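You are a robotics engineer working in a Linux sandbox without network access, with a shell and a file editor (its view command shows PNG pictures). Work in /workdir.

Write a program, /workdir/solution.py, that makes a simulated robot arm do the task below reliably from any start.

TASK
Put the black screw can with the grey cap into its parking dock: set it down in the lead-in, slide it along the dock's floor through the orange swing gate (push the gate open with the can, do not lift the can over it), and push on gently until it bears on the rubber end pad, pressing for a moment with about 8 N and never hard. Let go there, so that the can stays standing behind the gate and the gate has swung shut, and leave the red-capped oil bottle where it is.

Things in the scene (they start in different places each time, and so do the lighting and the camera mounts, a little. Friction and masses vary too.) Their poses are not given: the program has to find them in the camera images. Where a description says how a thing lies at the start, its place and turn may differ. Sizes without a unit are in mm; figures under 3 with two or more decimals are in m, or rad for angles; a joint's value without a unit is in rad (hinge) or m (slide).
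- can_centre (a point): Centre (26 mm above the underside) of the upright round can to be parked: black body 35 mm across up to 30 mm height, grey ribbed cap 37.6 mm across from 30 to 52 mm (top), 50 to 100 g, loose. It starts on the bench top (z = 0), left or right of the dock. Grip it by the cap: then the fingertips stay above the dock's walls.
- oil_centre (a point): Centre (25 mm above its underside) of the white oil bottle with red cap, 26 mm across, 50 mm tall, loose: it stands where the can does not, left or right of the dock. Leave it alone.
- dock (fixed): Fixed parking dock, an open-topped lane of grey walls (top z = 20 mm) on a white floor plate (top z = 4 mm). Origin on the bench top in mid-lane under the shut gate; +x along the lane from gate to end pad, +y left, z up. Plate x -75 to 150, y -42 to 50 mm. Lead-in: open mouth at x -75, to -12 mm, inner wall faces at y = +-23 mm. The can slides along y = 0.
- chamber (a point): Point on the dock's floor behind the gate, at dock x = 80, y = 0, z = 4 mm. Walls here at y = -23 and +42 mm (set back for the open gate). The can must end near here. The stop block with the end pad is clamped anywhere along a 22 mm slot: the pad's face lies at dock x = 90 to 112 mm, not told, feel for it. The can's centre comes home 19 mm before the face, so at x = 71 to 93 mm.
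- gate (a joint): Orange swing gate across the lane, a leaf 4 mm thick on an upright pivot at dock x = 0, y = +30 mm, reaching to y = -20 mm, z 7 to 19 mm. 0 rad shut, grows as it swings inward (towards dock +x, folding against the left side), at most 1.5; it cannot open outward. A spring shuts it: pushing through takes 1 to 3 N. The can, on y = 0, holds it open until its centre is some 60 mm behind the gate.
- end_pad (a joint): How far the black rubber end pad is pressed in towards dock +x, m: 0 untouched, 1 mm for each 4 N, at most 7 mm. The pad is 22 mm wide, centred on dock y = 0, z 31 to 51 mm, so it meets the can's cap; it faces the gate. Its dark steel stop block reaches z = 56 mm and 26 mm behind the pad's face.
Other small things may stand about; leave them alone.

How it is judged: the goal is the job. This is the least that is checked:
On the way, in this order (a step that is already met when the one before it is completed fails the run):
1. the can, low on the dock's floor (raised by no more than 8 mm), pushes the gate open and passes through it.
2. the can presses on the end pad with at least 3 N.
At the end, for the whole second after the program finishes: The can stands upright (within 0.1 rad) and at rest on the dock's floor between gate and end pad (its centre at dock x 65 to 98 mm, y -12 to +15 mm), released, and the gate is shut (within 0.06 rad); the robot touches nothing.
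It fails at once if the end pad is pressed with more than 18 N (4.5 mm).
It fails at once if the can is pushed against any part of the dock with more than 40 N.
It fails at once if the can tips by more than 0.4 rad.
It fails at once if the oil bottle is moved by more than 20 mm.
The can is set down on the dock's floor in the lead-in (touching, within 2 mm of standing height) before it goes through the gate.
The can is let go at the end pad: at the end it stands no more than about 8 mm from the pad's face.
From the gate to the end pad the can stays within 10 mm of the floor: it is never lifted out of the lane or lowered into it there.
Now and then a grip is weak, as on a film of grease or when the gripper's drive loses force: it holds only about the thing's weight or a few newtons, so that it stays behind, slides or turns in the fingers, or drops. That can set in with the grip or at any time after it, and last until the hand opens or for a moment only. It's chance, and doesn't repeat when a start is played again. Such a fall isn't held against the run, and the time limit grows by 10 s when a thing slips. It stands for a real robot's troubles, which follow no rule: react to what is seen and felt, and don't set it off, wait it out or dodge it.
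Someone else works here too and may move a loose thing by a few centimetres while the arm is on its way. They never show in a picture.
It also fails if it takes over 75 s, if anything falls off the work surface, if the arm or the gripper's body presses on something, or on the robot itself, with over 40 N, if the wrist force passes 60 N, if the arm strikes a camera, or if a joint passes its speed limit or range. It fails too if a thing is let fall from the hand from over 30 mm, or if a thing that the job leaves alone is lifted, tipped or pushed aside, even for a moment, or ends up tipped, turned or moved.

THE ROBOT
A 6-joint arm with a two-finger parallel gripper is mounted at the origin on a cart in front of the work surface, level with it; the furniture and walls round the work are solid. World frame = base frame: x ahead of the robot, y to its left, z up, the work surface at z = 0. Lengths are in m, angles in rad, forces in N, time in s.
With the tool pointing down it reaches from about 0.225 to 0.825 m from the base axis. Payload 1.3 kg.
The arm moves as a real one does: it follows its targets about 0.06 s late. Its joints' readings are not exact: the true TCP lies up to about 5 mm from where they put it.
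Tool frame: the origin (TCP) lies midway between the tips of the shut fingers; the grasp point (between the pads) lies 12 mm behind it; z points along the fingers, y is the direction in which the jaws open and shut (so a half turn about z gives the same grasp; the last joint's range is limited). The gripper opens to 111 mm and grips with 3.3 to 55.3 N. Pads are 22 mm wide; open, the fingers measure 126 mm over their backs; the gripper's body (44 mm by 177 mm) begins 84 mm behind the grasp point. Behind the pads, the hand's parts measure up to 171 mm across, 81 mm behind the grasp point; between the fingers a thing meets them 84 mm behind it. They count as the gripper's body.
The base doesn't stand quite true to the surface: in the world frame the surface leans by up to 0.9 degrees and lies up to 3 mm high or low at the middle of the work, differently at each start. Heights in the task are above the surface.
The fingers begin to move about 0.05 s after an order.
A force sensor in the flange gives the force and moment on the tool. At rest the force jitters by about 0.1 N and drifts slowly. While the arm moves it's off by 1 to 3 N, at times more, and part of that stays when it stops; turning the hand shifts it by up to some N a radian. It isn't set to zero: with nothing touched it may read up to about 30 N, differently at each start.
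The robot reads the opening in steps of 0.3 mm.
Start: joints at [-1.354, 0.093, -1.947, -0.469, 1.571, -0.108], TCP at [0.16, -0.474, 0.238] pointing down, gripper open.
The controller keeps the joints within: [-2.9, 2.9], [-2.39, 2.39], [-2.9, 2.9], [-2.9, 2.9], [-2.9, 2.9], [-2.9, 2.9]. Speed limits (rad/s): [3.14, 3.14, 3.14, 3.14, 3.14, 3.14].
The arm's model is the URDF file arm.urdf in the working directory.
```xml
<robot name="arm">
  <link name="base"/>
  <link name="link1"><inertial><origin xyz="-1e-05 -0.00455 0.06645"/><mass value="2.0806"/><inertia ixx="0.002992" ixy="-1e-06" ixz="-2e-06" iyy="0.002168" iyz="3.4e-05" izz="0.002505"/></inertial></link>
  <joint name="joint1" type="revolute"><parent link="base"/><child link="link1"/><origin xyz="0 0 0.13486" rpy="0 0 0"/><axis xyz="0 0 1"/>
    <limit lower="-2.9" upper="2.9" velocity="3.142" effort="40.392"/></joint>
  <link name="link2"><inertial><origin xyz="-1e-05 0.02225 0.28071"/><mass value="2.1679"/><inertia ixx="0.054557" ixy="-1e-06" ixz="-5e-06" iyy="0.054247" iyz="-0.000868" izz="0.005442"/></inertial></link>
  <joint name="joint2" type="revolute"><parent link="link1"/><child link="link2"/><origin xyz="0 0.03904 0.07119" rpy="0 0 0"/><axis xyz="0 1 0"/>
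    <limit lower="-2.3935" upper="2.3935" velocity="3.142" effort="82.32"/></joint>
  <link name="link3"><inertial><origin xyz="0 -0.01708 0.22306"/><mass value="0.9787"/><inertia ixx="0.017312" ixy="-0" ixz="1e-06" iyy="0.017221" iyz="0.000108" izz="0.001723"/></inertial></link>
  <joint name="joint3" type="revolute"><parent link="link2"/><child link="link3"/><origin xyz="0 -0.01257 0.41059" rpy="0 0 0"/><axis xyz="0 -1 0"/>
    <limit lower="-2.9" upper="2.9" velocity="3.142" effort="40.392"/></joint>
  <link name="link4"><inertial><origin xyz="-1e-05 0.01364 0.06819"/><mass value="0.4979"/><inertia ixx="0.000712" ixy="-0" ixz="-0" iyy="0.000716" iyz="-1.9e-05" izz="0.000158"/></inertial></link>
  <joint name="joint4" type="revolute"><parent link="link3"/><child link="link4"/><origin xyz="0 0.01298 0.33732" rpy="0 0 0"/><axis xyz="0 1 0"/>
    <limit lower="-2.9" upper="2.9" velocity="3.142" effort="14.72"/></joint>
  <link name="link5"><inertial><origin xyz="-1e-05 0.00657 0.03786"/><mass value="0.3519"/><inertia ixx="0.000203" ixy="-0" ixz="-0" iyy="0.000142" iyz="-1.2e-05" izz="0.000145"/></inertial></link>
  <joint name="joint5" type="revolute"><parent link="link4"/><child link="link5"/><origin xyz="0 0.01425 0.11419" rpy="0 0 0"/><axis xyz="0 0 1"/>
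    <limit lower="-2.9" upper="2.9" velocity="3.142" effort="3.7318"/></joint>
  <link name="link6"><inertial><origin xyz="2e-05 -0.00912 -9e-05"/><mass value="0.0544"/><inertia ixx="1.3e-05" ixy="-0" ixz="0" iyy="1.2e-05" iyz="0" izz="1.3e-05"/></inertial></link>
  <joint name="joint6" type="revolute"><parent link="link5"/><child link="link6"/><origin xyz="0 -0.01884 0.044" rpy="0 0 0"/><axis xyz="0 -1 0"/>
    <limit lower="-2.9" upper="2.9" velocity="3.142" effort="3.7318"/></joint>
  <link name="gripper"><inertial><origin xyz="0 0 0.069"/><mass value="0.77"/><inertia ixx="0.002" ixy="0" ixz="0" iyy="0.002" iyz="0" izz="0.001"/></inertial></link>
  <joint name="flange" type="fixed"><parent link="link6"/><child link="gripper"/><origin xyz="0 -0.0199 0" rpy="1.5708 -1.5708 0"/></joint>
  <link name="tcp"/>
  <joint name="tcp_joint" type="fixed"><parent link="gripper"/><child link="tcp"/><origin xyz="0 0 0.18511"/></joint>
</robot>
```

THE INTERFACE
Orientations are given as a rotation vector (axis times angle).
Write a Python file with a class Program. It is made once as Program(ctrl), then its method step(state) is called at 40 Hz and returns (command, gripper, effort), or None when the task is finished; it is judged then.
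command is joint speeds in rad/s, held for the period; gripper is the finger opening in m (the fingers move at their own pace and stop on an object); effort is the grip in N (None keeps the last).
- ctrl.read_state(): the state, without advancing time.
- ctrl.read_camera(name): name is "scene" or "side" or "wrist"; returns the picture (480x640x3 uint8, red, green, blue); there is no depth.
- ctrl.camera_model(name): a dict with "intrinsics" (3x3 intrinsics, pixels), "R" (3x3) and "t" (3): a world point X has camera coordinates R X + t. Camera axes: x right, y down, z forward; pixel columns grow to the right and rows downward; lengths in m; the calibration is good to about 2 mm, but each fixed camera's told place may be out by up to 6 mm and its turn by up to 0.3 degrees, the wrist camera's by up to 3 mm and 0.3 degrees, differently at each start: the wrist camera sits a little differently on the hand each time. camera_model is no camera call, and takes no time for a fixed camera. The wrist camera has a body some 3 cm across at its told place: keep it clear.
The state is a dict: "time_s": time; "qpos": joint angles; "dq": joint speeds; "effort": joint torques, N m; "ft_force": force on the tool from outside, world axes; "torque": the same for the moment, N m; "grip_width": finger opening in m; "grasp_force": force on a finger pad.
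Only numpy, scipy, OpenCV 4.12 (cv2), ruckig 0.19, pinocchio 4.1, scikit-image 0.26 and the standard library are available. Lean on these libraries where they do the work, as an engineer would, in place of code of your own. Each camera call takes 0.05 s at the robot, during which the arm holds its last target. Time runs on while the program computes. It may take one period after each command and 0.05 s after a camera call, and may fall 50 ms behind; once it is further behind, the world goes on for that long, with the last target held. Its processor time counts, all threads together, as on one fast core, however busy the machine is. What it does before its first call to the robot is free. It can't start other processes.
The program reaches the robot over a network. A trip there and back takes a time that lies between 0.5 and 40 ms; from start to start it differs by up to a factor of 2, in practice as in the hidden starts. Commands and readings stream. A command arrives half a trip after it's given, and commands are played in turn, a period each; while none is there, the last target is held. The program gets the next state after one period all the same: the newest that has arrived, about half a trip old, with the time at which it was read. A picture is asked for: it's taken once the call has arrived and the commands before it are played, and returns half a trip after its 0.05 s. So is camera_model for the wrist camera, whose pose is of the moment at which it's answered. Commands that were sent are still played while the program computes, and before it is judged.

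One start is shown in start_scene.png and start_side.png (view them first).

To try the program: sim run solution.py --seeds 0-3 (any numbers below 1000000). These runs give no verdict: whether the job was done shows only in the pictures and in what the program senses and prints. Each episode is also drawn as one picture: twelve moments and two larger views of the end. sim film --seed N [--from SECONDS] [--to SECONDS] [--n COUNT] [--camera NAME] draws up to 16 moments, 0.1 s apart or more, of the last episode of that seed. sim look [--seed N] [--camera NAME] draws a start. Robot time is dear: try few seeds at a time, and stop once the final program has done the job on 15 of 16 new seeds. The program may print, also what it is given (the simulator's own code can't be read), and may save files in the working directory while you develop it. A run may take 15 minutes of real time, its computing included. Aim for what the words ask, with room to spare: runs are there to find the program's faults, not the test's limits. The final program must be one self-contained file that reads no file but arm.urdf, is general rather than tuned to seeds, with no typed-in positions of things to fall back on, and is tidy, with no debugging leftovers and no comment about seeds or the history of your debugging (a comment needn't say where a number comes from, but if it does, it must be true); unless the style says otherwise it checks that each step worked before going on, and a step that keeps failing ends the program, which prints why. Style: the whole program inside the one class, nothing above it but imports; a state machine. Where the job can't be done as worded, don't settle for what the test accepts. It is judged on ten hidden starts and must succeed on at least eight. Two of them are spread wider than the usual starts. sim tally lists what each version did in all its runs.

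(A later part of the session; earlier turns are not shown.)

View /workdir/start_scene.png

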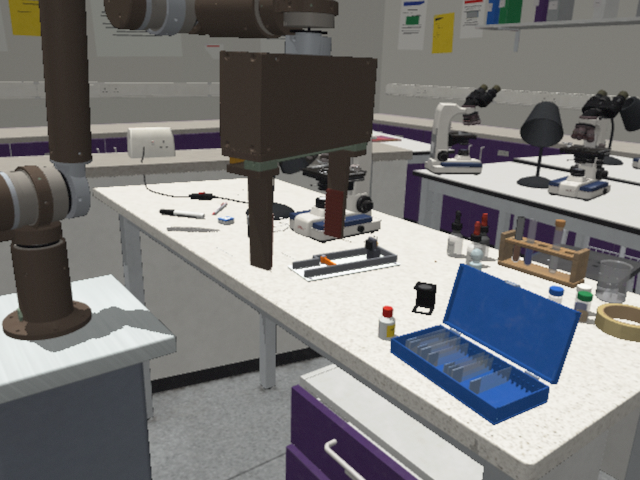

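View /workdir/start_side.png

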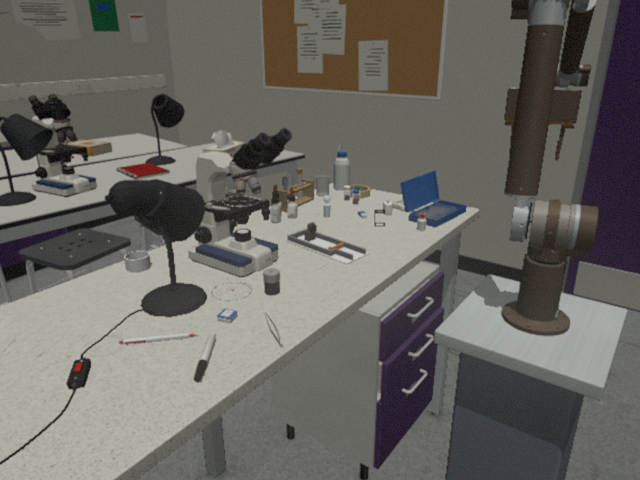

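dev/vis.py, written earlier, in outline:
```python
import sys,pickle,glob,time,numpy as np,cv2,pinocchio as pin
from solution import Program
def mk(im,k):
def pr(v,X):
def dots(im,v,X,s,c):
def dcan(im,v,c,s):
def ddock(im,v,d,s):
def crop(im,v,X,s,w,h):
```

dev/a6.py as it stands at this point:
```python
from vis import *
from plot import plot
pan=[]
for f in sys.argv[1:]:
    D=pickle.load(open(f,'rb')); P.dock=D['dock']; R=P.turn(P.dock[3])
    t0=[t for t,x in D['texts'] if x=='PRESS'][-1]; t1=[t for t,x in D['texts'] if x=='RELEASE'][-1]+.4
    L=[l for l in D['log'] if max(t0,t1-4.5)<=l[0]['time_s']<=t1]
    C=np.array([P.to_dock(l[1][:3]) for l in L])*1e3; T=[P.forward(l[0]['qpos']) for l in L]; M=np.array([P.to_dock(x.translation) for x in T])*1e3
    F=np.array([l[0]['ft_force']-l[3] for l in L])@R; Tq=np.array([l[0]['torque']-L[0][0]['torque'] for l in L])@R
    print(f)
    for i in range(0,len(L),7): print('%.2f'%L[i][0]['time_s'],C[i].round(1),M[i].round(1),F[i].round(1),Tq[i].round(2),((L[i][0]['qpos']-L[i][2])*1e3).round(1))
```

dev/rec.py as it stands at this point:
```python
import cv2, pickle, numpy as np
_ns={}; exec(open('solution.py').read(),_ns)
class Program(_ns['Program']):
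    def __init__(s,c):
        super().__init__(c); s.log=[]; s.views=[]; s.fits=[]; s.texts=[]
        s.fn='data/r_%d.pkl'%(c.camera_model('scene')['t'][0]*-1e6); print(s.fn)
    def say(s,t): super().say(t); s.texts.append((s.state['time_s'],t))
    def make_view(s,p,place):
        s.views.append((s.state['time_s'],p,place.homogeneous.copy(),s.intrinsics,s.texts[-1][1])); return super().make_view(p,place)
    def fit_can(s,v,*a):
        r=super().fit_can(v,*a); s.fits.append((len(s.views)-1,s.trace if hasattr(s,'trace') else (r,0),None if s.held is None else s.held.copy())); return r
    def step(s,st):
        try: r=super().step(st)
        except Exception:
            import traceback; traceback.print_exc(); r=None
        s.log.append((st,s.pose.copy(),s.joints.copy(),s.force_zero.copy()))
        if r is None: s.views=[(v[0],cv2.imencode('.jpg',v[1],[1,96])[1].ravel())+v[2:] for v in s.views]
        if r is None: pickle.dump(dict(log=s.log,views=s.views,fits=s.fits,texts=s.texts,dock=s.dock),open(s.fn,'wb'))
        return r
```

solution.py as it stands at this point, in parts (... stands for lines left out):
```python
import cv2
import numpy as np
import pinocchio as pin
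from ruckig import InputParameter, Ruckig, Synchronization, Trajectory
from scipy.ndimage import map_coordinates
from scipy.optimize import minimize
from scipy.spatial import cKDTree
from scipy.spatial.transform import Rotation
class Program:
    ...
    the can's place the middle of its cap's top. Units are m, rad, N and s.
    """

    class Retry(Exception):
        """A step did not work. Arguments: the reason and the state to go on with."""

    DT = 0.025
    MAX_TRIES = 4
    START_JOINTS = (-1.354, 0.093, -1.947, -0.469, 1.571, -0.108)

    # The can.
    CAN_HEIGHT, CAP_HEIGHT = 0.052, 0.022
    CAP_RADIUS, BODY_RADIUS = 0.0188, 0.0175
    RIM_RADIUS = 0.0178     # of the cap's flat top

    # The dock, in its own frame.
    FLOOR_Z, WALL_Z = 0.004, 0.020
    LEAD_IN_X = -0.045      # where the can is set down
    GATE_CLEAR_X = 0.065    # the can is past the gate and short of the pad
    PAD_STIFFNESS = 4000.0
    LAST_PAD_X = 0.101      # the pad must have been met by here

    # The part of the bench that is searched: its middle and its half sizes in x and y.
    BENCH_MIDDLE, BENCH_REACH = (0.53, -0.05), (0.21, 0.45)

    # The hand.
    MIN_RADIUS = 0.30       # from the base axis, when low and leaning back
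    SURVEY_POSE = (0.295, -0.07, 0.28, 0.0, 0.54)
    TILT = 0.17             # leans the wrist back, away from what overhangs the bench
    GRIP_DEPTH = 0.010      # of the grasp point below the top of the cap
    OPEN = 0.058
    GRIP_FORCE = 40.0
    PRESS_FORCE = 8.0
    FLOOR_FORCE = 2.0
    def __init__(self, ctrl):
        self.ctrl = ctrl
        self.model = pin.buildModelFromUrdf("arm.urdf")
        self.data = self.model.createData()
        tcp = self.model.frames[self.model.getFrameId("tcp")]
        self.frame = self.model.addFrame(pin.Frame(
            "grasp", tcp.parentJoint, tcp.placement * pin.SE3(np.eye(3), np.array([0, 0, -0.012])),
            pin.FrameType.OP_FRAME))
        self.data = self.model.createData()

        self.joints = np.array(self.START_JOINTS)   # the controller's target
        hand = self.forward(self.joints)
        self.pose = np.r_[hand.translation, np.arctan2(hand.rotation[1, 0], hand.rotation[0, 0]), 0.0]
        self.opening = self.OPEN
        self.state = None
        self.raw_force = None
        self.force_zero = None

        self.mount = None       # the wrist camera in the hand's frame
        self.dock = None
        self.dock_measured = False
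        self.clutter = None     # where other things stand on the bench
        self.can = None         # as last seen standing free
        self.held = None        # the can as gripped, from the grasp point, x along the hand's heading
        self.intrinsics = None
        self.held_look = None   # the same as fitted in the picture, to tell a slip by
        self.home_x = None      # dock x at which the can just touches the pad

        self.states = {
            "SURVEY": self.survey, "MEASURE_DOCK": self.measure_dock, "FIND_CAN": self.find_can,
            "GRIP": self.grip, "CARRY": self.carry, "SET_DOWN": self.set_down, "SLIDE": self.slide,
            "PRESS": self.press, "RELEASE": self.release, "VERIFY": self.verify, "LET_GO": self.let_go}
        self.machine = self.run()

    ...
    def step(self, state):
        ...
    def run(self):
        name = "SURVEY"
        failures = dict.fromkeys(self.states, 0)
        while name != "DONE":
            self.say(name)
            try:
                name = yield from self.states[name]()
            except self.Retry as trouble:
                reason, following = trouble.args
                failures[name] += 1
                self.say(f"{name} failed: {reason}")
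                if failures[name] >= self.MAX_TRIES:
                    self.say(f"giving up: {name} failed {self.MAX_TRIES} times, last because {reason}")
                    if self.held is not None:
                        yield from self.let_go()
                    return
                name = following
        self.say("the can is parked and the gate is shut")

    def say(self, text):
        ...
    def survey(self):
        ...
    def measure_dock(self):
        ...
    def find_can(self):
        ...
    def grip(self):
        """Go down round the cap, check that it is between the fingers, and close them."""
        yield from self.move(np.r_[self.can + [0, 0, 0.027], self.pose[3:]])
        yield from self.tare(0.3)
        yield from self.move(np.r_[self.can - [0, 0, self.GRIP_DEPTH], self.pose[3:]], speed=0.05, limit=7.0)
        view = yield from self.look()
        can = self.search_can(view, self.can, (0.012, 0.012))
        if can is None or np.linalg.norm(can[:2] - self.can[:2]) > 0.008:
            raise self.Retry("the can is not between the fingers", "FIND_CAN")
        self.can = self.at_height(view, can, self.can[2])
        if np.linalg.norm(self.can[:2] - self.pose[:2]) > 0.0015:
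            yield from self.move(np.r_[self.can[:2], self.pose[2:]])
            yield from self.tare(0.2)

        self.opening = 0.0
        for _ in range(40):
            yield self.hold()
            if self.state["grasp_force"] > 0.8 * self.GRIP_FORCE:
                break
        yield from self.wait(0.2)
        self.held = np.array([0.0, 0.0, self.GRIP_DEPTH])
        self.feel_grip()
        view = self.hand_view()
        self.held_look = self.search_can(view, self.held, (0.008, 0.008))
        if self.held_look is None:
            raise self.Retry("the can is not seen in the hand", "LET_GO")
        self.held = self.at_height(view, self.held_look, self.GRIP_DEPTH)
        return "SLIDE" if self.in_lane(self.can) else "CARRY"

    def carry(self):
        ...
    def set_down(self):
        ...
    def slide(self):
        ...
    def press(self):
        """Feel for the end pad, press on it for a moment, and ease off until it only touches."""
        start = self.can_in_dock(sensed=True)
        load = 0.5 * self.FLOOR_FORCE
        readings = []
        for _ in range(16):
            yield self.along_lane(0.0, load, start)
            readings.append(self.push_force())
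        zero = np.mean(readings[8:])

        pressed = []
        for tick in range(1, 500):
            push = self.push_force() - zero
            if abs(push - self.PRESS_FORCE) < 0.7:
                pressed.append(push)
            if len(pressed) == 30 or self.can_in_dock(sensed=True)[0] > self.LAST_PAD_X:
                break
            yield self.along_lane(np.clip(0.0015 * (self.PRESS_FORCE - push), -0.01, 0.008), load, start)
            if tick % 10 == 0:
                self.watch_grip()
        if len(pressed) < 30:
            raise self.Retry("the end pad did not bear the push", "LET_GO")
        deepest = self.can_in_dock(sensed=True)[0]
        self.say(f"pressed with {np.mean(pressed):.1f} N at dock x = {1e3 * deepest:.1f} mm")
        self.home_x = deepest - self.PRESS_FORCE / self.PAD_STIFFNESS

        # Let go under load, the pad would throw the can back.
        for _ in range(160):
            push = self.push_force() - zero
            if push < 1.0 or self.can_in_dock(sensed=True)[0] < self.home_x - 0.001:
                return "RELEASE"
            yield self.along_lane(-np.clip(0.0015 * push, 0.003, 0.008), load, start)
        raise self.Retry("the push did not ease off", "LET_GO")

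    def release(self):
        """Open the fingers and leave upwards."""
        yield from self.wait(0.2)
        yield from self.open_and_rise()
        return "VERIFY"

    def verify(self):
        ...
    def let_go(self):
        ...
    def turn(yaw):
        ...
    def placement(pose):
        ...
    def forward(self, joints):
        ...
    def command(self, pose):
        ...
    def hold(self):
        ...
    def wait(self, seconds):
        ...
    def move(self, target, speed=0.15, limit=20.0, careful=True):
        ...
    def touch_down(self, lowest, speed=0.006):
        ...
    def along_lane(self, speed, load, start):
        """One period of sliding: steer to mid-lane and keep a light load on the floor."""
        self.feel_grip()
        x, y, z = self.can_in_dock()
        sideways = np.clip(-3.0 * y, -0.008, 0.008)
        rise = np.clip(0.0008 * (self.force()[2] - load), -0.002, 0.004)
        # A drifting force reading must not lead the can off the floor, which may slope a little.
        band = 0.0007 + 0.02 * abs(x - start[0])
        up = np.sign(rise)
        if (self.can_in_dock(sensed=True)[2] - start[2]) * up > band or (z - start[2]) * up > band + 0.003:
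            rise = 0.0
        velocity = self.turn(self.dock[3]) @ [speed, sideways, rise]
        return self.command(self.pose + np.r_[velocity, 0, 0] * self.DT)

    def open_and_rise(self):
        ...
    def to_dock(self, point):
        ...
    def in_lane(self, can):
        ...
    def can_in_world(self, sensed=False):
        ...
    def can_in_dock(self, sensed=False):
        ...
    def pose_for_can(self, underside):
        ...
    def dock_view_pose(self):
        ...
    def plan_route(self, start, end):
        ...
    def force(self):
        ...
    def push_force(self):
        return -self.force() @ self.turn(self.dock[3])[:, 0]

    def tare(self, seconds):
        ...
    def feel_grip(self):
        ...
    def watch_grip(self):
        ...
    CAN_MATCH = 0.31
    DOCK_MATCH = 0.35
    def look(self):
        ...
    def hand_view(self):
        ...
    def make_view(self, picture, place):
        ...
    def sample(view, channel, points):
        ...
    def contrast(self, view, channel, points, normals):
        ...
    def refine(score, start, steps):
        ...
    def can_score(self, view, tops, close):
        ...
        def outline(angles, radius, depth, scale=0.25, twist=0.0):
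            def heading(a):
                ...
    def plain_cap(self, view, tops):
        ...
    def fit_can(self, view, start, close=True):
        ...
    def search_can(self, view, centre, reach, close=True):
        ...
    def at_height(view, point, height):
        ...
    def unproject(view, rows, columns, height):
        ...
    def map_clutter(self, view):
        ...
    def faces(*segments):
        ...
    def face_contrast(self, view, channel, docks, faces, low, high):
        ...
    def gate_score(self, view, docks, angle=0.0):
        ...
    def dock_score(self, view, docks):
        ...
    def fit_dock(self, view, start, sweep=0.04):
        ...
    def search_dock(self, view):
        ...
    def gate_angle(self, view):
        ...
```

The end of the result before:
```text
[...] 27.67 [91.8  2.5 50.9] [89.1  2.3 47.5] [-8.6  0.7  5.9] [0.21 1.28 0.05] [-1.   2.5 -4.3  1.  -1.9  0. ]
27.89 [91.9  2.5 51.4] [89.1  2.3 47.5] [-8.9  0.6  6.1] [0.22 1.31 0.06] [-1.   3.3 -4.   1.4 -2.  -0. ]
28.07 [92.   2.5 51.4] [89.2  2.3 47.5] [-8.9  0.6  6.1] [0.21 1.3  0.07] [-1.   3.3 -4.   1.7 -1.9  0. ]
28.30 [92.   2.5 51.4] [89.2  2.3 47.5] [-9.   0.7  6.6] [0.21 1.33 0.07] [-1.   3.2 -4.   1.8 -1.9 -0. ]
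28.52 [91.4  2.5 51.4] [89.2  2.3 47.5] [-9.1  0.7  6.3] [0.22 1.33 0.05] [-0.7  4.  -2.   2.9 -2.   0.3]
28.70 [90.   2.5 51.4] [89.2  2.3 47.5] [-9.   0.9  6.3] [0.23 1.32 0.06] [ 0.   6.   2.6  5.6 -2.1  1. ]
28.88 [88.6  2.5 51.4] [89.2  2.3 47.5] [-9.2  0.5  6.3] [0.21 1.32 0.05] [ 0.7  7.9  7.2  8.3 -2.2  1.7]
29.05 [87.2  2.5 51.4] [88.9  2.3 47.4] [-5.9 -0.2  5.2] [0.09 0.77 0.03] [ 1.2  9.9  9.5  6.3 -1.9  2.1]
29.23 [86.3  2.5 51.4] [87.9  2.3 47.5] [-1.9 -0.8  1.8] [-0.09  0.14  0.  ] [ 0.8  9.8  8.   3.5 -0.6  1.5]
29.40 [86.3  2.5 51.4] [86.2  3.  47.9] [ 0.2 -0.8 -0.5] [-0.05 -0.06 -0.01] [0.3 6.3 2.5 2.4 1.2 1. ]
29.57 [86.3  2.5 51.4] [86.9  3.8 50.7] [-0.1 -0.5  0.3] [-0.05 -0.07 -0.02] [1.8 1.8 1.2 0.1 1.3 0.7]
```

```bash
cd /workdir; python - <<'E'
import sys; sys.path.insert(0,'dev')
from vis import *
for f in sorted(glob.glob('data/r_*')):
    D=pickle.load(open(f,'rb')); P.dock=D['dock']; R=P.turn(P.dock[3])
    t0=[t for t,x in D['texts'] if x=='SLIDE'][0]
    L=[l for l in D['log'] if t0+.35<l[0]['time_s']<t0+3 and P.to_dock(l[1][:3])[0]<-.024]
    F=np.array([l[0]['ft_force']-l[3] for l in L])@R
    print(f,F.mean(0),-F[:,0].mean()/F[:,2].mean())
E
```

```text
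data/r_427323.pkl [-1.3989  0.1981  4.5338] 0.3085509299395153
data/r_436815.pkl [-1.3702  0.0086  4.2968] 0.31889825581335834
data/r_439628.pkl [-1.6364 -0.0778  4.7732] 0.3428408737905499
data/r_442158.pkl [-2.0843 -0.5876  4.6734] 0.44599464317568854
data/r_442259.pkl [-1.4168  0.1453  5.389 ] 0.2629107325298049
data/r_451267.pkl [-1.2075 -0.0681  4.3237] 0.279281509429107
data/r_457477.pkl [-2.073  -0.0925  4.818 ] 0.4302709469402466
```

```bash
cd /workdir; python - <<'E'
s=open('solution.py').read()
def rep(a,b,n=1):
    global s
    assert s.count(a)>=1,a
    s=s.replace(a,b)
def block(a,b,new):
    global s
    i=s.index(a); j=s.index(b,i); s=s[:i]+new+s[j:]
rep('''        return -self.force() @ self.turn(self.dock[3])[:, 0]
''','''        """The push along the lane, less what the floor's friction takes."""
        force = self.force()
        return -force @ self.turn(self.dock[3])[:, 0] - self.FLOOR_FRICTION * np.clip(force[2], 0.0, 10.0)
''')
rep("    PAD_STIFFNESS = 4000.0\n","")
rep("    # The part of the bench","    PAD_STIFFNESS = 4000.0\n    FLOOR_FRICTION = 0.25\n\n    # The part of the bench")
rep("must have been met by here\n\n    PAD","must have been met by here\n    PAD")
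rep('''            yield self.along_lane(np.clip(0.0015 * (self.PRESS_FORCE - push), -0.01, 0.008), load, start)
''','''            # Pressing bends the arm down; raising it against that would lift the can on easing off.
            yield self.along_lane(np.clip(0.0018 * (self.PRESS_FORCE - push), -0.01, 0.008),
                                  load if push < 1.5 else None, start)
''')
rep("0.003, 0.008), load, start)","0.003, 0.008), None, start)")
rep("rise = np.clip(0.0008 * (self.force()[2] - load), -0.002, 0.004)","rise = 0.0 if load is None else np.clip(0.0008 * (self.force()[2] - load), -0.002, 0.004)")
rep("steer to mid-lane and keep a light load on the floor.","steer to mid-lane and keep a light load on the floor (None: keep the height).")
rep("if push < 1.0 or","if push < 1.2 or")
open('solution.py','w').write(s)
s=open('dev/rec.py').read()
s+='''
Base=Program
class Program(Base):
    PLAN=%PLAN%
    def __init__(s,c):
        super().__init__(c); s.todo=list(s.PLAN[s.fn[7:13]]); s.on=None
    def step(s,st):
        st=dict(st)
        if s.on and s.opening>0: s.on=None
        if s.on is None and s.todo and s.held is not None and s.opening==0 and s.held_look is not None:
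            name,cond,kind=s.todo[0]; x,y,z=s.can_in_dock()*1e3
            if [t for _,t in s.texts if t in s.states][-1]==name and eval(cond): s.on=kind; s.todo.pop(0); print('   INJECT',st['time_s'],name,cond,kind)
        if s.on: st['grasp_force']=40.; st['grip_width']=.0367 if s.on!='drop' or z_ok(s) else 0.02
        r=super().step(st)
        if r is None or not s.on or s.opening>0: return r
        return (r[0],0.,3.3) if s.on=='weak' else (r[0],.0385,3.3)
def z_ok(s):
    s.n=getattr(s,'n',0)+1; return s.n<8
'''
open('dev/inj_t.py','w').write(s)
plan={'457477':[('CARRY','abs(y)<150','drop'),('SLIDE','x>-15','weak')],'436815':[('SLIDE','x>5','loose'),('PRESS','x>80','weak')],'442158':[('SLIDE','x>42','loose'),('PRESS','x>75','loose')],'427323':[('CARRY','abs(y)<3','drop'),('SLIDE','x>24','loose')]}
open('dev/inj.py','w').write(s.replace('%PLAN%',repr(plan)))
E
sim run dev/inj.py --seeds 30,3,31,11
```

```text
seed 30: ran (51.93 s, 1.39 s of it while the program computed)
  peaks (forces smoothed over 0.04 s; joint_speed as a share of its limit): {'wrist_N': 14.37, 'joint_speed': 0.63}
  printed:
    data/r_457477.pkl
      0.0 s  SURVEY
      2.4 s  MEASURE_DOCK
      4.7 s  dock at [ 0.5232 -0.1106 -0.0007  0.0169]
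      4.7 s  FIND_CAN
      6.7 s  can at [0.4395 0.0737 0.0472]
      6.7 s  GRIP
      9.7 s  CARRY
       INJECT 11.4 CARRY abs(y)<150 drop
     11.6 s  CARRY failed: the cap is not between the fingers
     11.6 s  LET_GO
     12.5 s  FIND_CAN
     13.2 s  can at [0.4483 0.0197 0.0483]
     13.2 s  GRIP
     16.2 s  CARRY
     19.2 s  SET_DOWN
     22.9 s  floor felt -2.8 mm from where it was seen
     22.9 s  SLIDE
       INJECT 24.4833 SLIDE x>-15 weak
     25.5 s  SLIDE failed: the can has slipped in the fingers
     25.5 s  LET_GO
     27.7 s  FIND_CAN
     28.3 s  can at [ 0.4897 -0.1117  0.052 ]
     28.3 s  GRIP
     31.4 s  SLIDE
     31.5 s  SLIDE failed: the grip is weak
     31.5 s  LET_GO
     32.8 s  FIND_CAN
     33.4 s  can at [ 0.4898 -0.1115  0.0528]
     33.4 s  GRIP
     36.5 s  SLIDE
     42.3 s  PRESS
     46.1 s  pressed with 7.8 N at dock x = 78.1 mm
     47.2 s  RELEASE
     48.7 s  VERIFY
     50.2 s  can at dock x = 72.3, y = 1.1 mm, 3.8 mm from the pad; gate at -0.00 rad
     50.2 s  the can is parked and the gate is shut
seed 3: ran (51.64 s, 1.32 s of it while the program computed)
  peaks (forces smoothed over 0.04 s; joint_speed as a share of its limit): {'wrist_N': 13.84, 'joint_speed': 0.66}; upsets: ['can was moved 25 mm at 3.4 s']
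  printed:
    data/r_436815.pkl
      0.0 s  SURVEY
      2.4 s  MEASURE_DOCK
      4.5 s  dock at [ 0.4588 -0.2007 -0.0024  0.0088]
      4.5 s  FIND_CAN
      6.8 s  can at [0.4527 0.08   0.047 ]
      6.8 s  GRIP
     10.0 s  CARRY
     14.4 s  SET_DOWN
     18.5 s  floor felt -5.5 mm from where it was seen
     18.5 s  SLIDE
       INJECT 21.2917 SLIDE x>5 loose
     21.4 s  SLIDE failed: the can has slipped in the fingers
     21.4 s  LET_GO
     23.6 s  FIND_CAN
     24.3 s  can at [ 0.4325 -0.1984  0.0533]
     24.3 s  GRIP
     27.3 s  SLIDE
     32.8 s  PRESS
       INJECT 35.3917 PRESS x>80 weak
     37.9 s  PRESS failed: the can has slipped in the fingers
     37.9 s  LET_GO
     39.2 s  FIND_CAN
     39.9 s  can at [ 0.5464 -0.1993  0.0535]
     39.9 s  GRIP
     42.9 s  SLIDE
     42.9 s  PRESS
     45.7 s  pressed with 7.7 N at dock x = 93.0 mm
     46.9 s  RELEASE
     48.3 s  VERIFY
     50.0 s  can at dock x = 87.5, y = 0.8 mm, 3.6 mm from the pad; gate at 0.01 rad
     50.0 s  the can is parked and the gate is shut
seed 31: ran (45.65 s, 1.62 s of it while the program computed)
  peaks (forces smoothed over 0.04 s; joint_speed as a share of its limit): {'wrist_N': 11.66, 'joint_speed': 0.59}; upsets: ['can was moved 18 mm at 3.6 s']
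  printed:
    data/r_442158.pkl
      0.0 s  SURVEY
      2.4 s  MEASURE_DOCK
      4.7 s  dock at [ 0.5456 -0.1046  0.0026  0.0646]
      4.7 s  FIND_CAN
      6.5 s  can at [ 0.5053 -0.2287  0.0513]
      6.5 s  GRIP
      9.7 s  CARRY
     12.6 s  SET_DOWN
     16.5 s  floor felt -3.8 mm from where it was seen
     16.5 s  SLIDE
       INJECT 21.275 SLIDE x>42 loose
     21.6 s  SLIDE failed: the can has slipped in the fingers
     21.6 s  LET_GO
     23.0 s  FIND_CAN
     23.7 s  can at [ 0.5894 -0.1081  0.0564]
     23.7 s  GRIP
     26.8 s  SLIDE
     28.5 s  PRESS
       INJECT 30.325 PRESS x>75 loose
     30.6 s  PRESS failed: the can has slipped in the fingers
     30.6 s  LET_GO
     32.0 s  FIND_CAN
     32.7 s  can at [ 0.6203 -0.0996  0.0546]
     32.7 s  GRIP
     35.9 s  SLIDE
     35.9 s  PRESS
     39.6 s  pressed with 7.6 N at dock x = 87.9 mm
     40.9 s  RELEASE
     42.4 s  VERIFY
     44.0 s  can at dock x = 83.1, y = 0.5 mm, 2.8 mm from the pad; gate at 0.01 rad
     44.0 s  the can is parked and the gate is shut
seed 11: stopped at 75.00 s: out of time (75.0 s, 1.88 s of it while the program computed)
  peaks (forces smoothed over 0.04 s; joint_speed as a share of its limit): {'wrist_N': 13.08, 'joint_speed': 0.59}
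  printed:
    data/r_427323.pkl
      0.0 s  SURVEY
      2.4 s  MEASURE_DOCK
      4.7 s  dock at [ 0.5815 -0.0997 -0.0035 -0.3256]
      4.7 s  FIND_CAN
      7.0 s  can at [0.3917 0.1836 0.0456]
      7.0 s  GRIP
     10.1 s  CARRY
     10.2 s  CARRY failed: the grip is weak
     10.2 s  LET_GO
     11.6 s  FIND_CAN
     12.3 s  can at [0.392  0.1834 0.0457]
     12.3 s  GRIP
     15.3 s  CARRY
       INJECT 19.9583 CARRY abs(y)<3 drop
     20.1 s  CARRY failed: the cap is not between the fingers
     20.1 s  LET_GO
     21.2 s  FIND_CAN
     21.9 s  can at [ 0.5467 -0.0925  0.0518]
     21.9 s  GRIP
     24.9 s  SLIDE
     25.0 s  SLIDE failed: the grip is weak
     25.0 s  LET_GO
     26.3 s  FIND_CAN
     27.0 s  can at [ 0.5462 -0.0932  0.0487]
     27.0 s  GRIP
     30.1 s  SLIDE
       INJECT 33.2583 SLIDE x>24 loose
     33.5 s  SLIDE failed: the can has slipped in the fingers
     33.5 s  LET_GO
     36.0 s  FIND_CAN
     36.7 s  can at [ 0.5595 -0.0961  0.0526]
     36.7 s  GRIP
     39.8 s  SLIDE
     45.0 s  PRESS
     51.2 s  pressed with 7.8 N at dock x = 93.6 mm
     52.3 s  RELEASE
     53.7 s  VERIFY
     55.3 s  can at dock x = 85.1, y = 1.0 mm, 6.5 mm from the pad; gate at -0.00 rad
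     55.3 s  VERIFY failed: the can does not stand at the pad
     55.3 s  FIND_CAN
     57.0 s  can at [ 0.6628 -0.1266  0.0512]
     57.0 s  GRIP
     60.0 s  GRIP failed: the grip is weak
     60.0 s  LET_GO
     61.3 s  FIND_CAN
     61.8 s  can at [ 0.6629 -0.1275  0.0522]
     61.8 s  GRIP
     64.7 s  SLIDE
     64.7 s  PRESS
     67.6 s  pressed with 7.9 N at dock x = 92.8 mm
     68.7 s  RELEASE
     70.2 s  VERIFY
     71.8 s  can at dock x = 84.9, y = -0.3 mm, 5.8 mm from the pad; gate at 0.01 rad
     71.8 s  VERIFY failed: the can does not stand at the pad
     71.8 s  FIND_CAN
     73.6 s  can at [ 0.6626 -0.1278  0.0526]
     73.6 s  GRIP
seed 3 drawn, picture: /workdir/pics/film_26_3.png
seed 11 drawn, picture: /workdir/pics/film_26_11.png
seed 30 drawn, picture: /workdir/pics/film_26_30.png
seed 31 drawn, picture: /workdir/pics/film_26_31.png
4 run
```

```bash
cd /workdir; sed -i 's/t1-4.5/t1-2.2/; s/\[-1\]+.4/[-1]+.7/; s/len(L),7/len(L),4/' dev/a6.py; python dev/a6.py data/r_457477.pkl data/r_436815.pkl; sim film --seed 11 --from 51.5 --to 53.2 --n 12 --camera wrist
```

```text
data/r_457477.pkl
45.73 [79.4  0.2 44. ] [77.9  0.3 44.5] [-10.9   1.6   9.6] [0. 0. 0.] [-0.1 -3.4 -4.   0.5 -1.9 -0. ]
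45.83 [79.4  0.2 44. ] [77.9  0.3 44.5] [-10.9   2.1   9.6] [-0.    0.    0.01] [-0.1 -3.4 -4.   0.6 -1.9 -0. ]
45.93 [79.4  0.2 44. ] [77.9  0.3 44.5] [-10.9   1.7   9.9] [-0.  0. -0.] [-0.1 -3.4 -4.   0.6 -1.9 -0. ]
46.08 [79.   0.2 44. ] [77.9  0.3 44.5] [-11.    1.7   9.6] [0.   0.01 0.  ] [ 0.2 -2.9 -2.6  1.4 -1.9  0.2]
46.18 [78.2  0.2 44. ] [77.9  0.3 44.5] [-11.    2.    9.7] [ 0.    0.01 -0.01] [ 0.6 -1.9 -0.   2.9 -2.   0.6]
46.28 [77.4  0.2 44. ] [77.9  0.3 44.5] [-10.7   2.    9.7] [-0.01  0.    0.01] [ 1.  -0.9  2.5  4.5 -2.1  1. ]
46.38 [76.6  0.2 44. ] [77.9  0.3 44.5] [-10.9   1.7   9.7] [-0.01  0.   -0.02] [ 1.4  0.1  5.1  6.1 -2.1  1.4]
46.48 [75.8  0.2 44. ] [77.9  0.3 44.5] [-10.2   1.6   8.9] [-0.03 -0.09 -0.02] [ 1.8  1.1  7.2  6.7 -2.2  1.8]
46.58 [75.   0.2 44. ] [77.8  0.3 44.5] [-7.4  0.8  7.6] [-0.15 -0.55 -0.04] [ 2.2  2.3  8.8  5.6 -2.1  2.2]
46.68 [74.3  0.2 44. ] [77.8  0.3 44.5] [-5.4  0.2  6. ] [-0.27 -0.95 -0.06] [ 2.4  3.2  9.8  4.3 -2.   2.3]
46.78 [73.9  0.2 44. ] [77.6  0.3 44.5] [-4.8  0.1  5.8] [-0.29 -1.05 -0.06] [ 2.6  3.8 10.3  3.5 -2.   2.5]
46.88 [73.5  0.2 44. ] [77.4  0.3 44.5] [-4.  -0.1  6. ] [-0.33 -1.16 -0.09] [ 2.8  4.2 10.7  2.8 -2.1  2.9]
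46.98 [73.1  0.2 44. ] [77.3  0.3 44.5] [-3.6 -0.4  6.2] [-0.34 -1.21 -0.09] [ 3.   4.6 11.   2.2 -2.1  3.5]
47.08 [72.8  0.2 44. ] [77.2  0.4 44.5] [-3.4 -0.4  6.4] [-0.37 -1.29 -0.08] [ 3.1  4.9 11.4  1.8 -2.2  4.1]
47.18 [72.5  0.2 44. ] [77.1  0.4 44.5] [-3.3 -0.1  5.7] [-0.4  -1.36 -0.07] [ 3.2  5.3 11.7  1.4 -2.2  4.8]
47.28 [72.5  0.2 44. ] [77.   0.4 44.5] [-2.8 -0.3  6.2] [-0.42 -1.4  -0.1 ] [ 3.3  5.3 11.5  0.7 -2.3  5.4]
47.38 [72.5  0.2 44. ] [77.   0.4 44.5] [-2.7 -0.5  6.1] [-0.43 -1.39 -0.09] [ 3.3  5.3 11.4  0.6 -2.3  5.4]
47.48 [72.5  0.2 44. ] [77.   0.4 44.5] [-2.9 -0.4  6.1] [-0.42 -1.4  -0.09] [ 3.3  5.4 11.4  0.6 -2.3  5.4]
47.58 [72.5  0.2 44. ] [74.5  2.8 41.4] [-0.8  0.2 -1.4] [-0.3  -1.62 -0.08] [4.5 6.9 6.9 3.7 1.4 4.1]
47.68 [72.5  0.2 44. ] [74.   3.1 41.2] [ 0.8 -0.7 -0.3] [-0.35 -1.73 -0.09] [4.8 6.9 5.3 2.5 1.3 2.9]
47.78 [72.5  0.2 46.2] [72.8  3.1 40.6] [ 0.3  0.1 -0.5] [-0.31 -1.72 -0.08] [ 4.2 11.4  2.3 -2.7  1.4  2. ]
47.88 [72.5  0.2 53.3] [72.9  2.1 45.1] [ 0.9 -1.2 -0.5] [-0.31 -1.7  -0.09] [  2.7  18.8  -0.2 -16.5   1.4   1.5]
data/r_436815.pkl
45.39 [95.4  0.4 45.8] [92.7 -0.3 45.7] [-10.1   3.9   9.6] [0. 0. 0.] [-2.5 -3.4 -5.4  1.1 -1.6 -0.9]
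45.54 [95.4  0.4 45.8] [92.7 -0.3 45.7] [-10.3   3.6   9.8] [ 0.   -0.    0.01] [-2.6 -3.4 -5.5  1.1 -1.6 -1. ]
45.64 [95.4  0.4 45.8] [92.7 -0.3 45.7] [-10.5   3.8   9.4] [ 0.01 -0.01  0.01] [-2.5 -3.4 -5.4  1.1 -1.6 -0.9]
45.79 [95.   0.4 45.8] [92.7 -0.3 45.7] [-10.    3.8   9.4] [ 0.01 -0.    0.01] [-2.2 -2.9 -4.2  1.9 -1.6 -0.6]
45.89 [94.2  0.4 45.8] [92.7 -0.3 45.7] [-10.3   4.    9.6] [ 0.02 -0.    0.  ] [-1.5 -2.  -1.8  3.3 -1.7  0. ]
45.99 [93.4  0.4 45.8] [92.7 -0.3 45.7] [-10.3   3.8   9.4] [ 0. -0.  0.] [-0.9 -1.1  0.6  4.7 -1.8  0.7]
46.09 [92.6  0.4 45.8] [92.7 -0.3 45.7] [-10.4   4.1   9.4] [ 0.02 -0.    0.01] [-0.2 -0.2  3.   6.2 -1.9  1.4]
46.19 [91.8  0.4 45.8] [92.7 -0.3 45.7] [-9.7  3.7  8.7] [-0.01 -0.07 -0.  ] [ 0.4  0.7  5.4  7.5 -1.9  1.5]
46.29 [91.   0.4 45.8] [92.7 -0.3 45.7] [-7.5  2.6  7.6] [-0.15 -0.44 -0.06] [ 0.8  1.8  6.8  6.6 -1.5  1.8]
46.39 [90.3  0.4 45.8] [92.6 -0.2 45.7] [-5.4  2.3  6.2] [-0.31 -0.83 -0.1 ] [ 1.4  2.9  8.   5.6 -1.3  2.2]
46.49 [89.7  0.4 45.8] [92.4 -0.2 45.7] [-4.3  1.8  6.3] [-0.34 -0.96 -0.09] [ 1.5  3.4  8.5  4.7 -0.9  2.2]
46.59 [89.3  0.4 45.8] [92.2 -0.2 45.7] [-3.8  1.3  5.8] [-0.39 -1.06 -0.12] [ 1.8  3.9  8.9  4.  -1.   2.4]
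46.69 [89.   0.4 45.8] [92.1 -0.2 45.7] [-3.3  0.9  6.2] [-0.42 -1.14 -0.14] [ 1.9  4.3  9.2  3.4 -0.8  2.4]
46.79 [88.7  0.4 45.8] [92.  -0.2 45.7] [-3.1  1.1  6.3] [-0.44 -1.22 -0.13] [ 2.1  4.6  9.5  2.9 -0.8  2.7]
46.89 [88.4  0.4 45.8] [91.9 -0.2 45.7] [-2.2  0.8  6.2] [-0.47 -1.27 -0.14] [ 2.2  4.8  9.6  2.4 -0.7  2.9]
46.99 [88.4  0.4 45.8] [91.9 -0.2 45.7] [-2.4  0.6  6.4] [-0.48 -1.29 -0.13] [ 2.1  4.8  9.4  2.  -0.7  2.9]
47.09 [88.4  0.4 45.8] [91.9 -0.2 45.7] [-2.4  0.9  6.2] [-0.47 -1.3  -0.14] [ 2.1  4.8  9.4  2.  -0.7  2.9]
47.19 [88.4  0.4 45.8] [91.3  0.3 44.5] [ 1.8 -0.4  0.6] [-0.67 -1.68 -0.17] [ 2.3  6.3  9.1  3.6 -0.4  2.7]
47.29 [88.4  0.4 45.8] [90.2  1.2 43.8] [ 0.6 -0.4  0.3] [-0.67 -1.64 -0.15] [ 2.9  5.8  5.9  3.3 -0.6  1.8]
47.39 [88.4  0.4 46.5] [89.1  2.4 42.7] [-0.2  0.2 -0.3] [-0.64 -1.59 -0.16] [ 3.9  7.7  2.9  1.2 -0.7  1.4]
47.49 [88.4  0.4 51. ] [89.   3.4 43.6] [ 0.3 -0.2 -1.5] [-0.63 -1.56 -0.15] [  5.2  16.4   0.3 -10.6  -0.4   1. ]
47.59 [88.4  0.4 60. ] [88.7  2.5 50.6] [ 0.3 -0.7 -0.7] [-0.66 -1.6  -0.17] [  3.5  21.8  -2.  -20.7  -0.2   0.8]
picture: /workdir/pics/part_0_11.png
```

```bash
cd /workdir; python - <<'E'
s=open('solution.py').read()
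def rep(a,b,n=1):
    global s
    assert s.count(a)>=1,a
    s=s.replace(a,b)
def block(a,b,new):
    global s
    i=s.index(a); j=s.index(b,i); s=s[:i]+new+s[j:]
block("\n        # Let go under load","    def release(",'''        self.force_zero = self.force_zero - zero * self.turn(self.dock[3])[:, 0]
        return "EASE_OFF"

    def ease_off(self):
        """Take the load off the pad and the floor: let go under load, the pad would throw the can back."""
        lane = self.turn(self.dock[3])
        floor = self.can_in_dock(sensed=True)[2]
        for _ in range(120):
            x, _, z = self.can_in_dock(sensed=True)
            force = self.force() @ lane
            back = -force[0] > 1.0 and x > self.home_x
            up = force[2] > 1.5 and z < floor + 0.0005
            if not (back or up):
                break
            self.feel_grip()
            yield self.command(self.pose + np.r_[lane @ [-0.008 * back, 0, 0.008 * up], 0, 0] * self.DT)
        else:
            raise self.Retry("the push did not ease off", "LET_GO")
        # Friction in the joints has let the target run ahead: bring it back to where the hand is.
        yield self.command(self.pose + np.r_[lane @ ([x, 0.0, floor] - self.can_in_dock()), 0, 0])
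        return "RELEASE"

''')
rep("press on it for a moment, and ease off until it only touches.","and press on it for a moment.")
rep("Feel for the end pad, and","Feel for the end pad and")
rep('''"PRESS": self.press, "RELEASE": self.release, "VERIFY": self.verify, "LET_GO": self.let_go}''','''"PRESS": self.press, "EASE_OFF": self.ease_off, "RELEASE": self.release, "VERIFY": self.verify,
            "LET_GO": self.let_go}''')
rep("            # Pressing bends the arm down; raising it against that would lift the can on easing off.\n","            # Pressing bends the arm down onto the floor; the height is kept meanwhile.\n")
rep('''                if failures[name] >= self.MAX_TRIES:
                    self.say(f"giving up: {name} failed {self.MAX_TRIES} times, last because {reason}")
''','''                late = name == "VERIFY" and self.state["time_s"] > self.LAST_REPARK_TIME
                if late or failures[name] >= self.MAX_TRIES:
                    why = "no time is left for another try" if late else f"it failed {self.MAX_TRIES} times"
                    self.say(f"giving up in {name}: {why}; {reason}")
''')
rep("    MAX_TRIES = 4\n","    MAX_TRIES = 5\n    LAST_REPARK_TIME = 55.0\n")
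rep("        yield from self.wait(0.2)\n        yield from self.open_and_rise()","        yield from self.wait(0.35)\n        yield from self.open_and_rise()")
open('solution.py','w').write(s)
E
sim run dev/rec.py --seeds 11,32,33,34 | grep -v drawn;  python dev/a6.py data/r_427323.pkl
```

```text
seed 11: ran (36.63 s, 1.07 s of it while the program computed)
  peaks (forces smoothed over 0.04 s; joint_speed as a share of its limit): {'wrist_N': 10.23, 'joint_speed': 0.59}
  printed:
    data/r_427323.pkl
      0.0 s  SURVEY
      2.4 s  MEASURE_DOCK
      5.0 s  dock at [ 0.5814 -0.0997 -0.0034 -0.326 ]
      5.0 s  FIND_CAN
      7.3 s  can at [0.3917 0.1836 0.0457]
      7.3 s  GRIP
     10.4 s  CARRY
     15.2 s  SET_DOWN
     18.7 s  floor felt -2.0 mm from where it was seen
     18.7 s  SLIDE
     25.1 s  PRESS
     31.1 s  pressed with 7.6 N at dock x = 93.5 mm
     31.1 s  EASE_OFF
     31.8 s  RELEASE
     33.4 s  VERIFY
     35.0 s  can at dock x = 89.4, y = 0.9 mm, 2.2 mm from the pad; gate at -0.00 rad
     35.0 s  the can is parked and the gate is shut
seed 32: ran (35.77 s, 1.43 s of it while the program computed)
  peaks (forces smoothed over 0.04 s; joint_speed as a share of its limit): {'wrist_N': 15.79, 'joint_speed': 0.65}
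  printed:
    data/r_458853.pkl
      0.0 s  SURVEY
      2.4 s  MEASURE_DOCK
      5.0 s  dock at [ 0.4665 -0.1355  0.0028 -0.062 ]
      5.0 s  FIND_CAN
      7.4 s  can at [0.4527 0.135  0.0539]
      7.4 s  GRIP
     10.4 s  CARRY
     14.7 s  SET_DOWN
     18.3 s  floor felt -2.0 mm from where it was seen
     18.3 s  SLIDE
     24.7 s  PRESS
     30.2 s  pressed with 7.9 N at dock x = 89.6 mm
     30.2 s  EASE_OFF
     30.9 s  RELEASE
     32.5 s  VERIFY
     34.1 s  can at dock x = 84.7, y = 1.4 mm, 2.9 mm from the pad; gate at -0.00 rad
     34.1 s  the can is parked and the gate is shut
seed 33: ran (35.13 s, 1.18 s of it while the program computed)
  peaks (forces smoothed over 0.04 s; joint_speed as a share of its limit): {'wrist_N': 11.83, 'joint_speed': 0.58}; upsets: ['can was moved 18 mm at 6.0 s']
  printed:
    data/r_442396.pkl
      0.0 s  SURVEY
      2.4 s  MEASURE_DOCK
      5.1 s  dock at [ 5.878e-01 -7.630e-02  4.000e-04 -1.923e-01]
      5.1 s  FIND_CAN
      7.5 s  can at [0.4846 0.2112 0.0515]
      7.5 s  GRIP
     10.6 s  CARRY
     15.0 s  SET_DOWN
     18.5 s  floor felt -1.7 mm from where it was seen
     18.5 s  SLIDE
     24.9 s  PRESS
     29.6 s  pressed with 7.9 N at dock x = 83.8 mm
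     29.6 s  EASE_OFF
     30.3 s  RELEASE
     31.9 s  VERIFY
     33.5 s  can at dock x = 79.3, y = 0.9 mm, 2.5 mm from the pad; gate at 0.01 rad
     33.5 s  the can is parked and the gate is shut
seed 34: ran (35.9 s, 1.25 s of it while the program computed)
  peaks (forces smoothed over 0.04 s; joint_speed as a share of its limit): {'wrist_N': 13.03, 'joint_speed': 0.64}
  printed:
    data/r_449953.pkl
      0.0 s  SURVEY
      2.4 s  MEASURE_DOCK
      4.9 s  dock at [ 0.476  -0.0024 -0.0027  0.0504]
      4.9 s  FIND_CAN
      7.4 s  can at [ 0.4434 -0.3166  0.0481]
      7.4 s  GRIP
     10.4 s  CARRY
     15.5 s  SET_DOWN
     18.9 s  floor felt -1.3 mm from where it was seen
     18.9 s  SLIDE
     25.3 s  PRESS
     30.3 s  pressed with 7.7 N at dock x = 85.6 mm
     30.3 s  EASE_OFF
     31.1 s  RELEASE
     32.7 s  VERIFY
     34.3 s  can at dock x = 82.3, y = 1.3 mm, 1.3 mm from the pad; gate at 0.01 rad
     34.3 s  the can is parked and the gate is shut
4 run
data/r_427323.pkl
30.29 [94.2  0.9 46.3] [92.5  1.2 46.1] [-8.6 -1.1  5.8] [0. 0. 0.] [ 3.1 -2.  -3.4  1.2 -8.4 12.4]
30.44 [94.3  0.9 46.3] [92.6  1.2 46.1] [-9.  -1.   6.1] [0.01 0.06 0.01] [ 3.  -2.1 -3.6  1.4 -8.1 12.2]
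30.54 [94.3  0.9 46.3] [92.6  1.2 46.1] [-8.8 -0.9  6.4] [-0.01  0.07 -0.  ] [ 3.  -2.2 -3.7  1.5 -8.2 12.2]
30.69 [94.4  0.9 46.3] [92.6  1.2 46.1] [-9.  -0.9  6.2] [-0.    0.09  0.01] [ 3.  -2.3 -3.8  1.6 -8.1 12.2]
30.79 [94.4  0.9 46.3] [92.6  1.2 46.1] [-9.1 -0.9  6.4] [-0.01  0.11  0.02] [ 3.  -2.3 -3.8  1.7 -8.1 12.2]
30.89 [94.5  0.9 46.3] [92.6  1.2 46.1] [-8.9 -0.6  6.5] [-0.02  0.12  0.01] [ 3.  -2.4 -3.9  1.7 -8.1 12.2]
31.04 [94.5  0.9 46.3] [92.6  1.2 46.1] [-8.5 -0.8  6.2] [-0.02  0.09  0.01] [ 3.  -2.4 -4.   1.7 -8.1 12.4]
31.14 [93.7  0.9 47.1] [92.6  1.2 46.1] [-9.  -0.8  6.3] [-0.01  0.12  0.01] [ 3.   0.3 -1.2  1.7 -8.1 12.3]
31.24 [92.9  0.9 47.9] [92.6  1.2 46.1] [-9.4 -0.8  6. ] [-0.    0.12 -0.  ] [ 2.9  3.1  1.5  1.7 -8.1 12.2]
31.34 [92.1  0.9 48.7] [92.6  1.2 46.1] [-9.3 -1.   6.2] [0.   0.1  0.01] [ 2.8  5.8  4.2  1.6 -8.1 12.1]
31.44 [91.3  0.9 49.5] [92.6  1.2 46.1] [-9.3 -0.6  6. ] [-0.01  0.1   0.01] [ 2.7  8.6  6.9  1.6 -8.1 12.1]
31.54 [90.5  0.9 50.3] [92.5  1.2 46.1] [-7.5 -0.7  5.8] [ 0.01 -0.21  0.02] [ 2.6 11.3  9.1  0.9 -8.  12.7]
31.64 [89.7  0.9 51.1] [92.   1.2 46.1] [-4.1 -0.4  3. ] [ 0.05 -0.75 -0.01] [ 2.4 13.1 10.2  0.6 -6.9 14.5]
31.74 [90.6  0.9 46.1] [90.6  1.1 46.3] [-0.1  0.2 -0.4] [ 0.06 -1.34  0.05] [ 2.2 -0.7  3.9  9.6 -6.2  9.6]
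31.84 [90.6  0.9 46.1] [90.7  1.6 46.6] [-1.2 -0.1 -0.4] [ 0.06 -1.2   0.05] [ 1.8 -0.8  2.5  5.4 -2.9  6.4]
31.94 [90.6  0.9 46.1] [91.   1.6 46.8] [-1.  -0.4 -0.3] [ 0.05 -1.11  0.03] [ 1.1 -0.7  2.3  3.7 -0.6  4.4]
32.04 [90.6  0.9 46.1] [90.9  1.6 46.7] [-1.1 -0.3 -0.2] [ 0.06 -1.17  0.04] [ 0.7 -0.7  1.4  2.   0.6  3. ]
32.14 [90.6  0.9 46.1] [90.8  1.6 46.7] [-1.1 -0.5 -0.2] [ 0.05 -1.19  0.03] [ 0.5 -0.7  0.9  1.1  1.3  2.1]
32.24 [90.6  0.9 46.1] [91.6  1.6 47.8] [-0.4 -0.7  1.4] [ 0.06 -1.41  0.05] [ 0.3 -1.3  1.3 -1.6  2.   1.5]
32.34 [90.6  0.9 46.1] [91.2  1.6 47.1] [-0.4 -0.8 -0.1] [ 0.08 -1.36  0.02] [ 0.2 -0.6  0.8 -1.3  2.2  1.1]
32.44 [90.6  0.9 47.4] [91.7  1.7 47.9] [-0.  -0.5  0.9] [ 0.07 -1.41  0.05] [ 0.2  1.4  1.2 -4.9  2.5  0.9]
```

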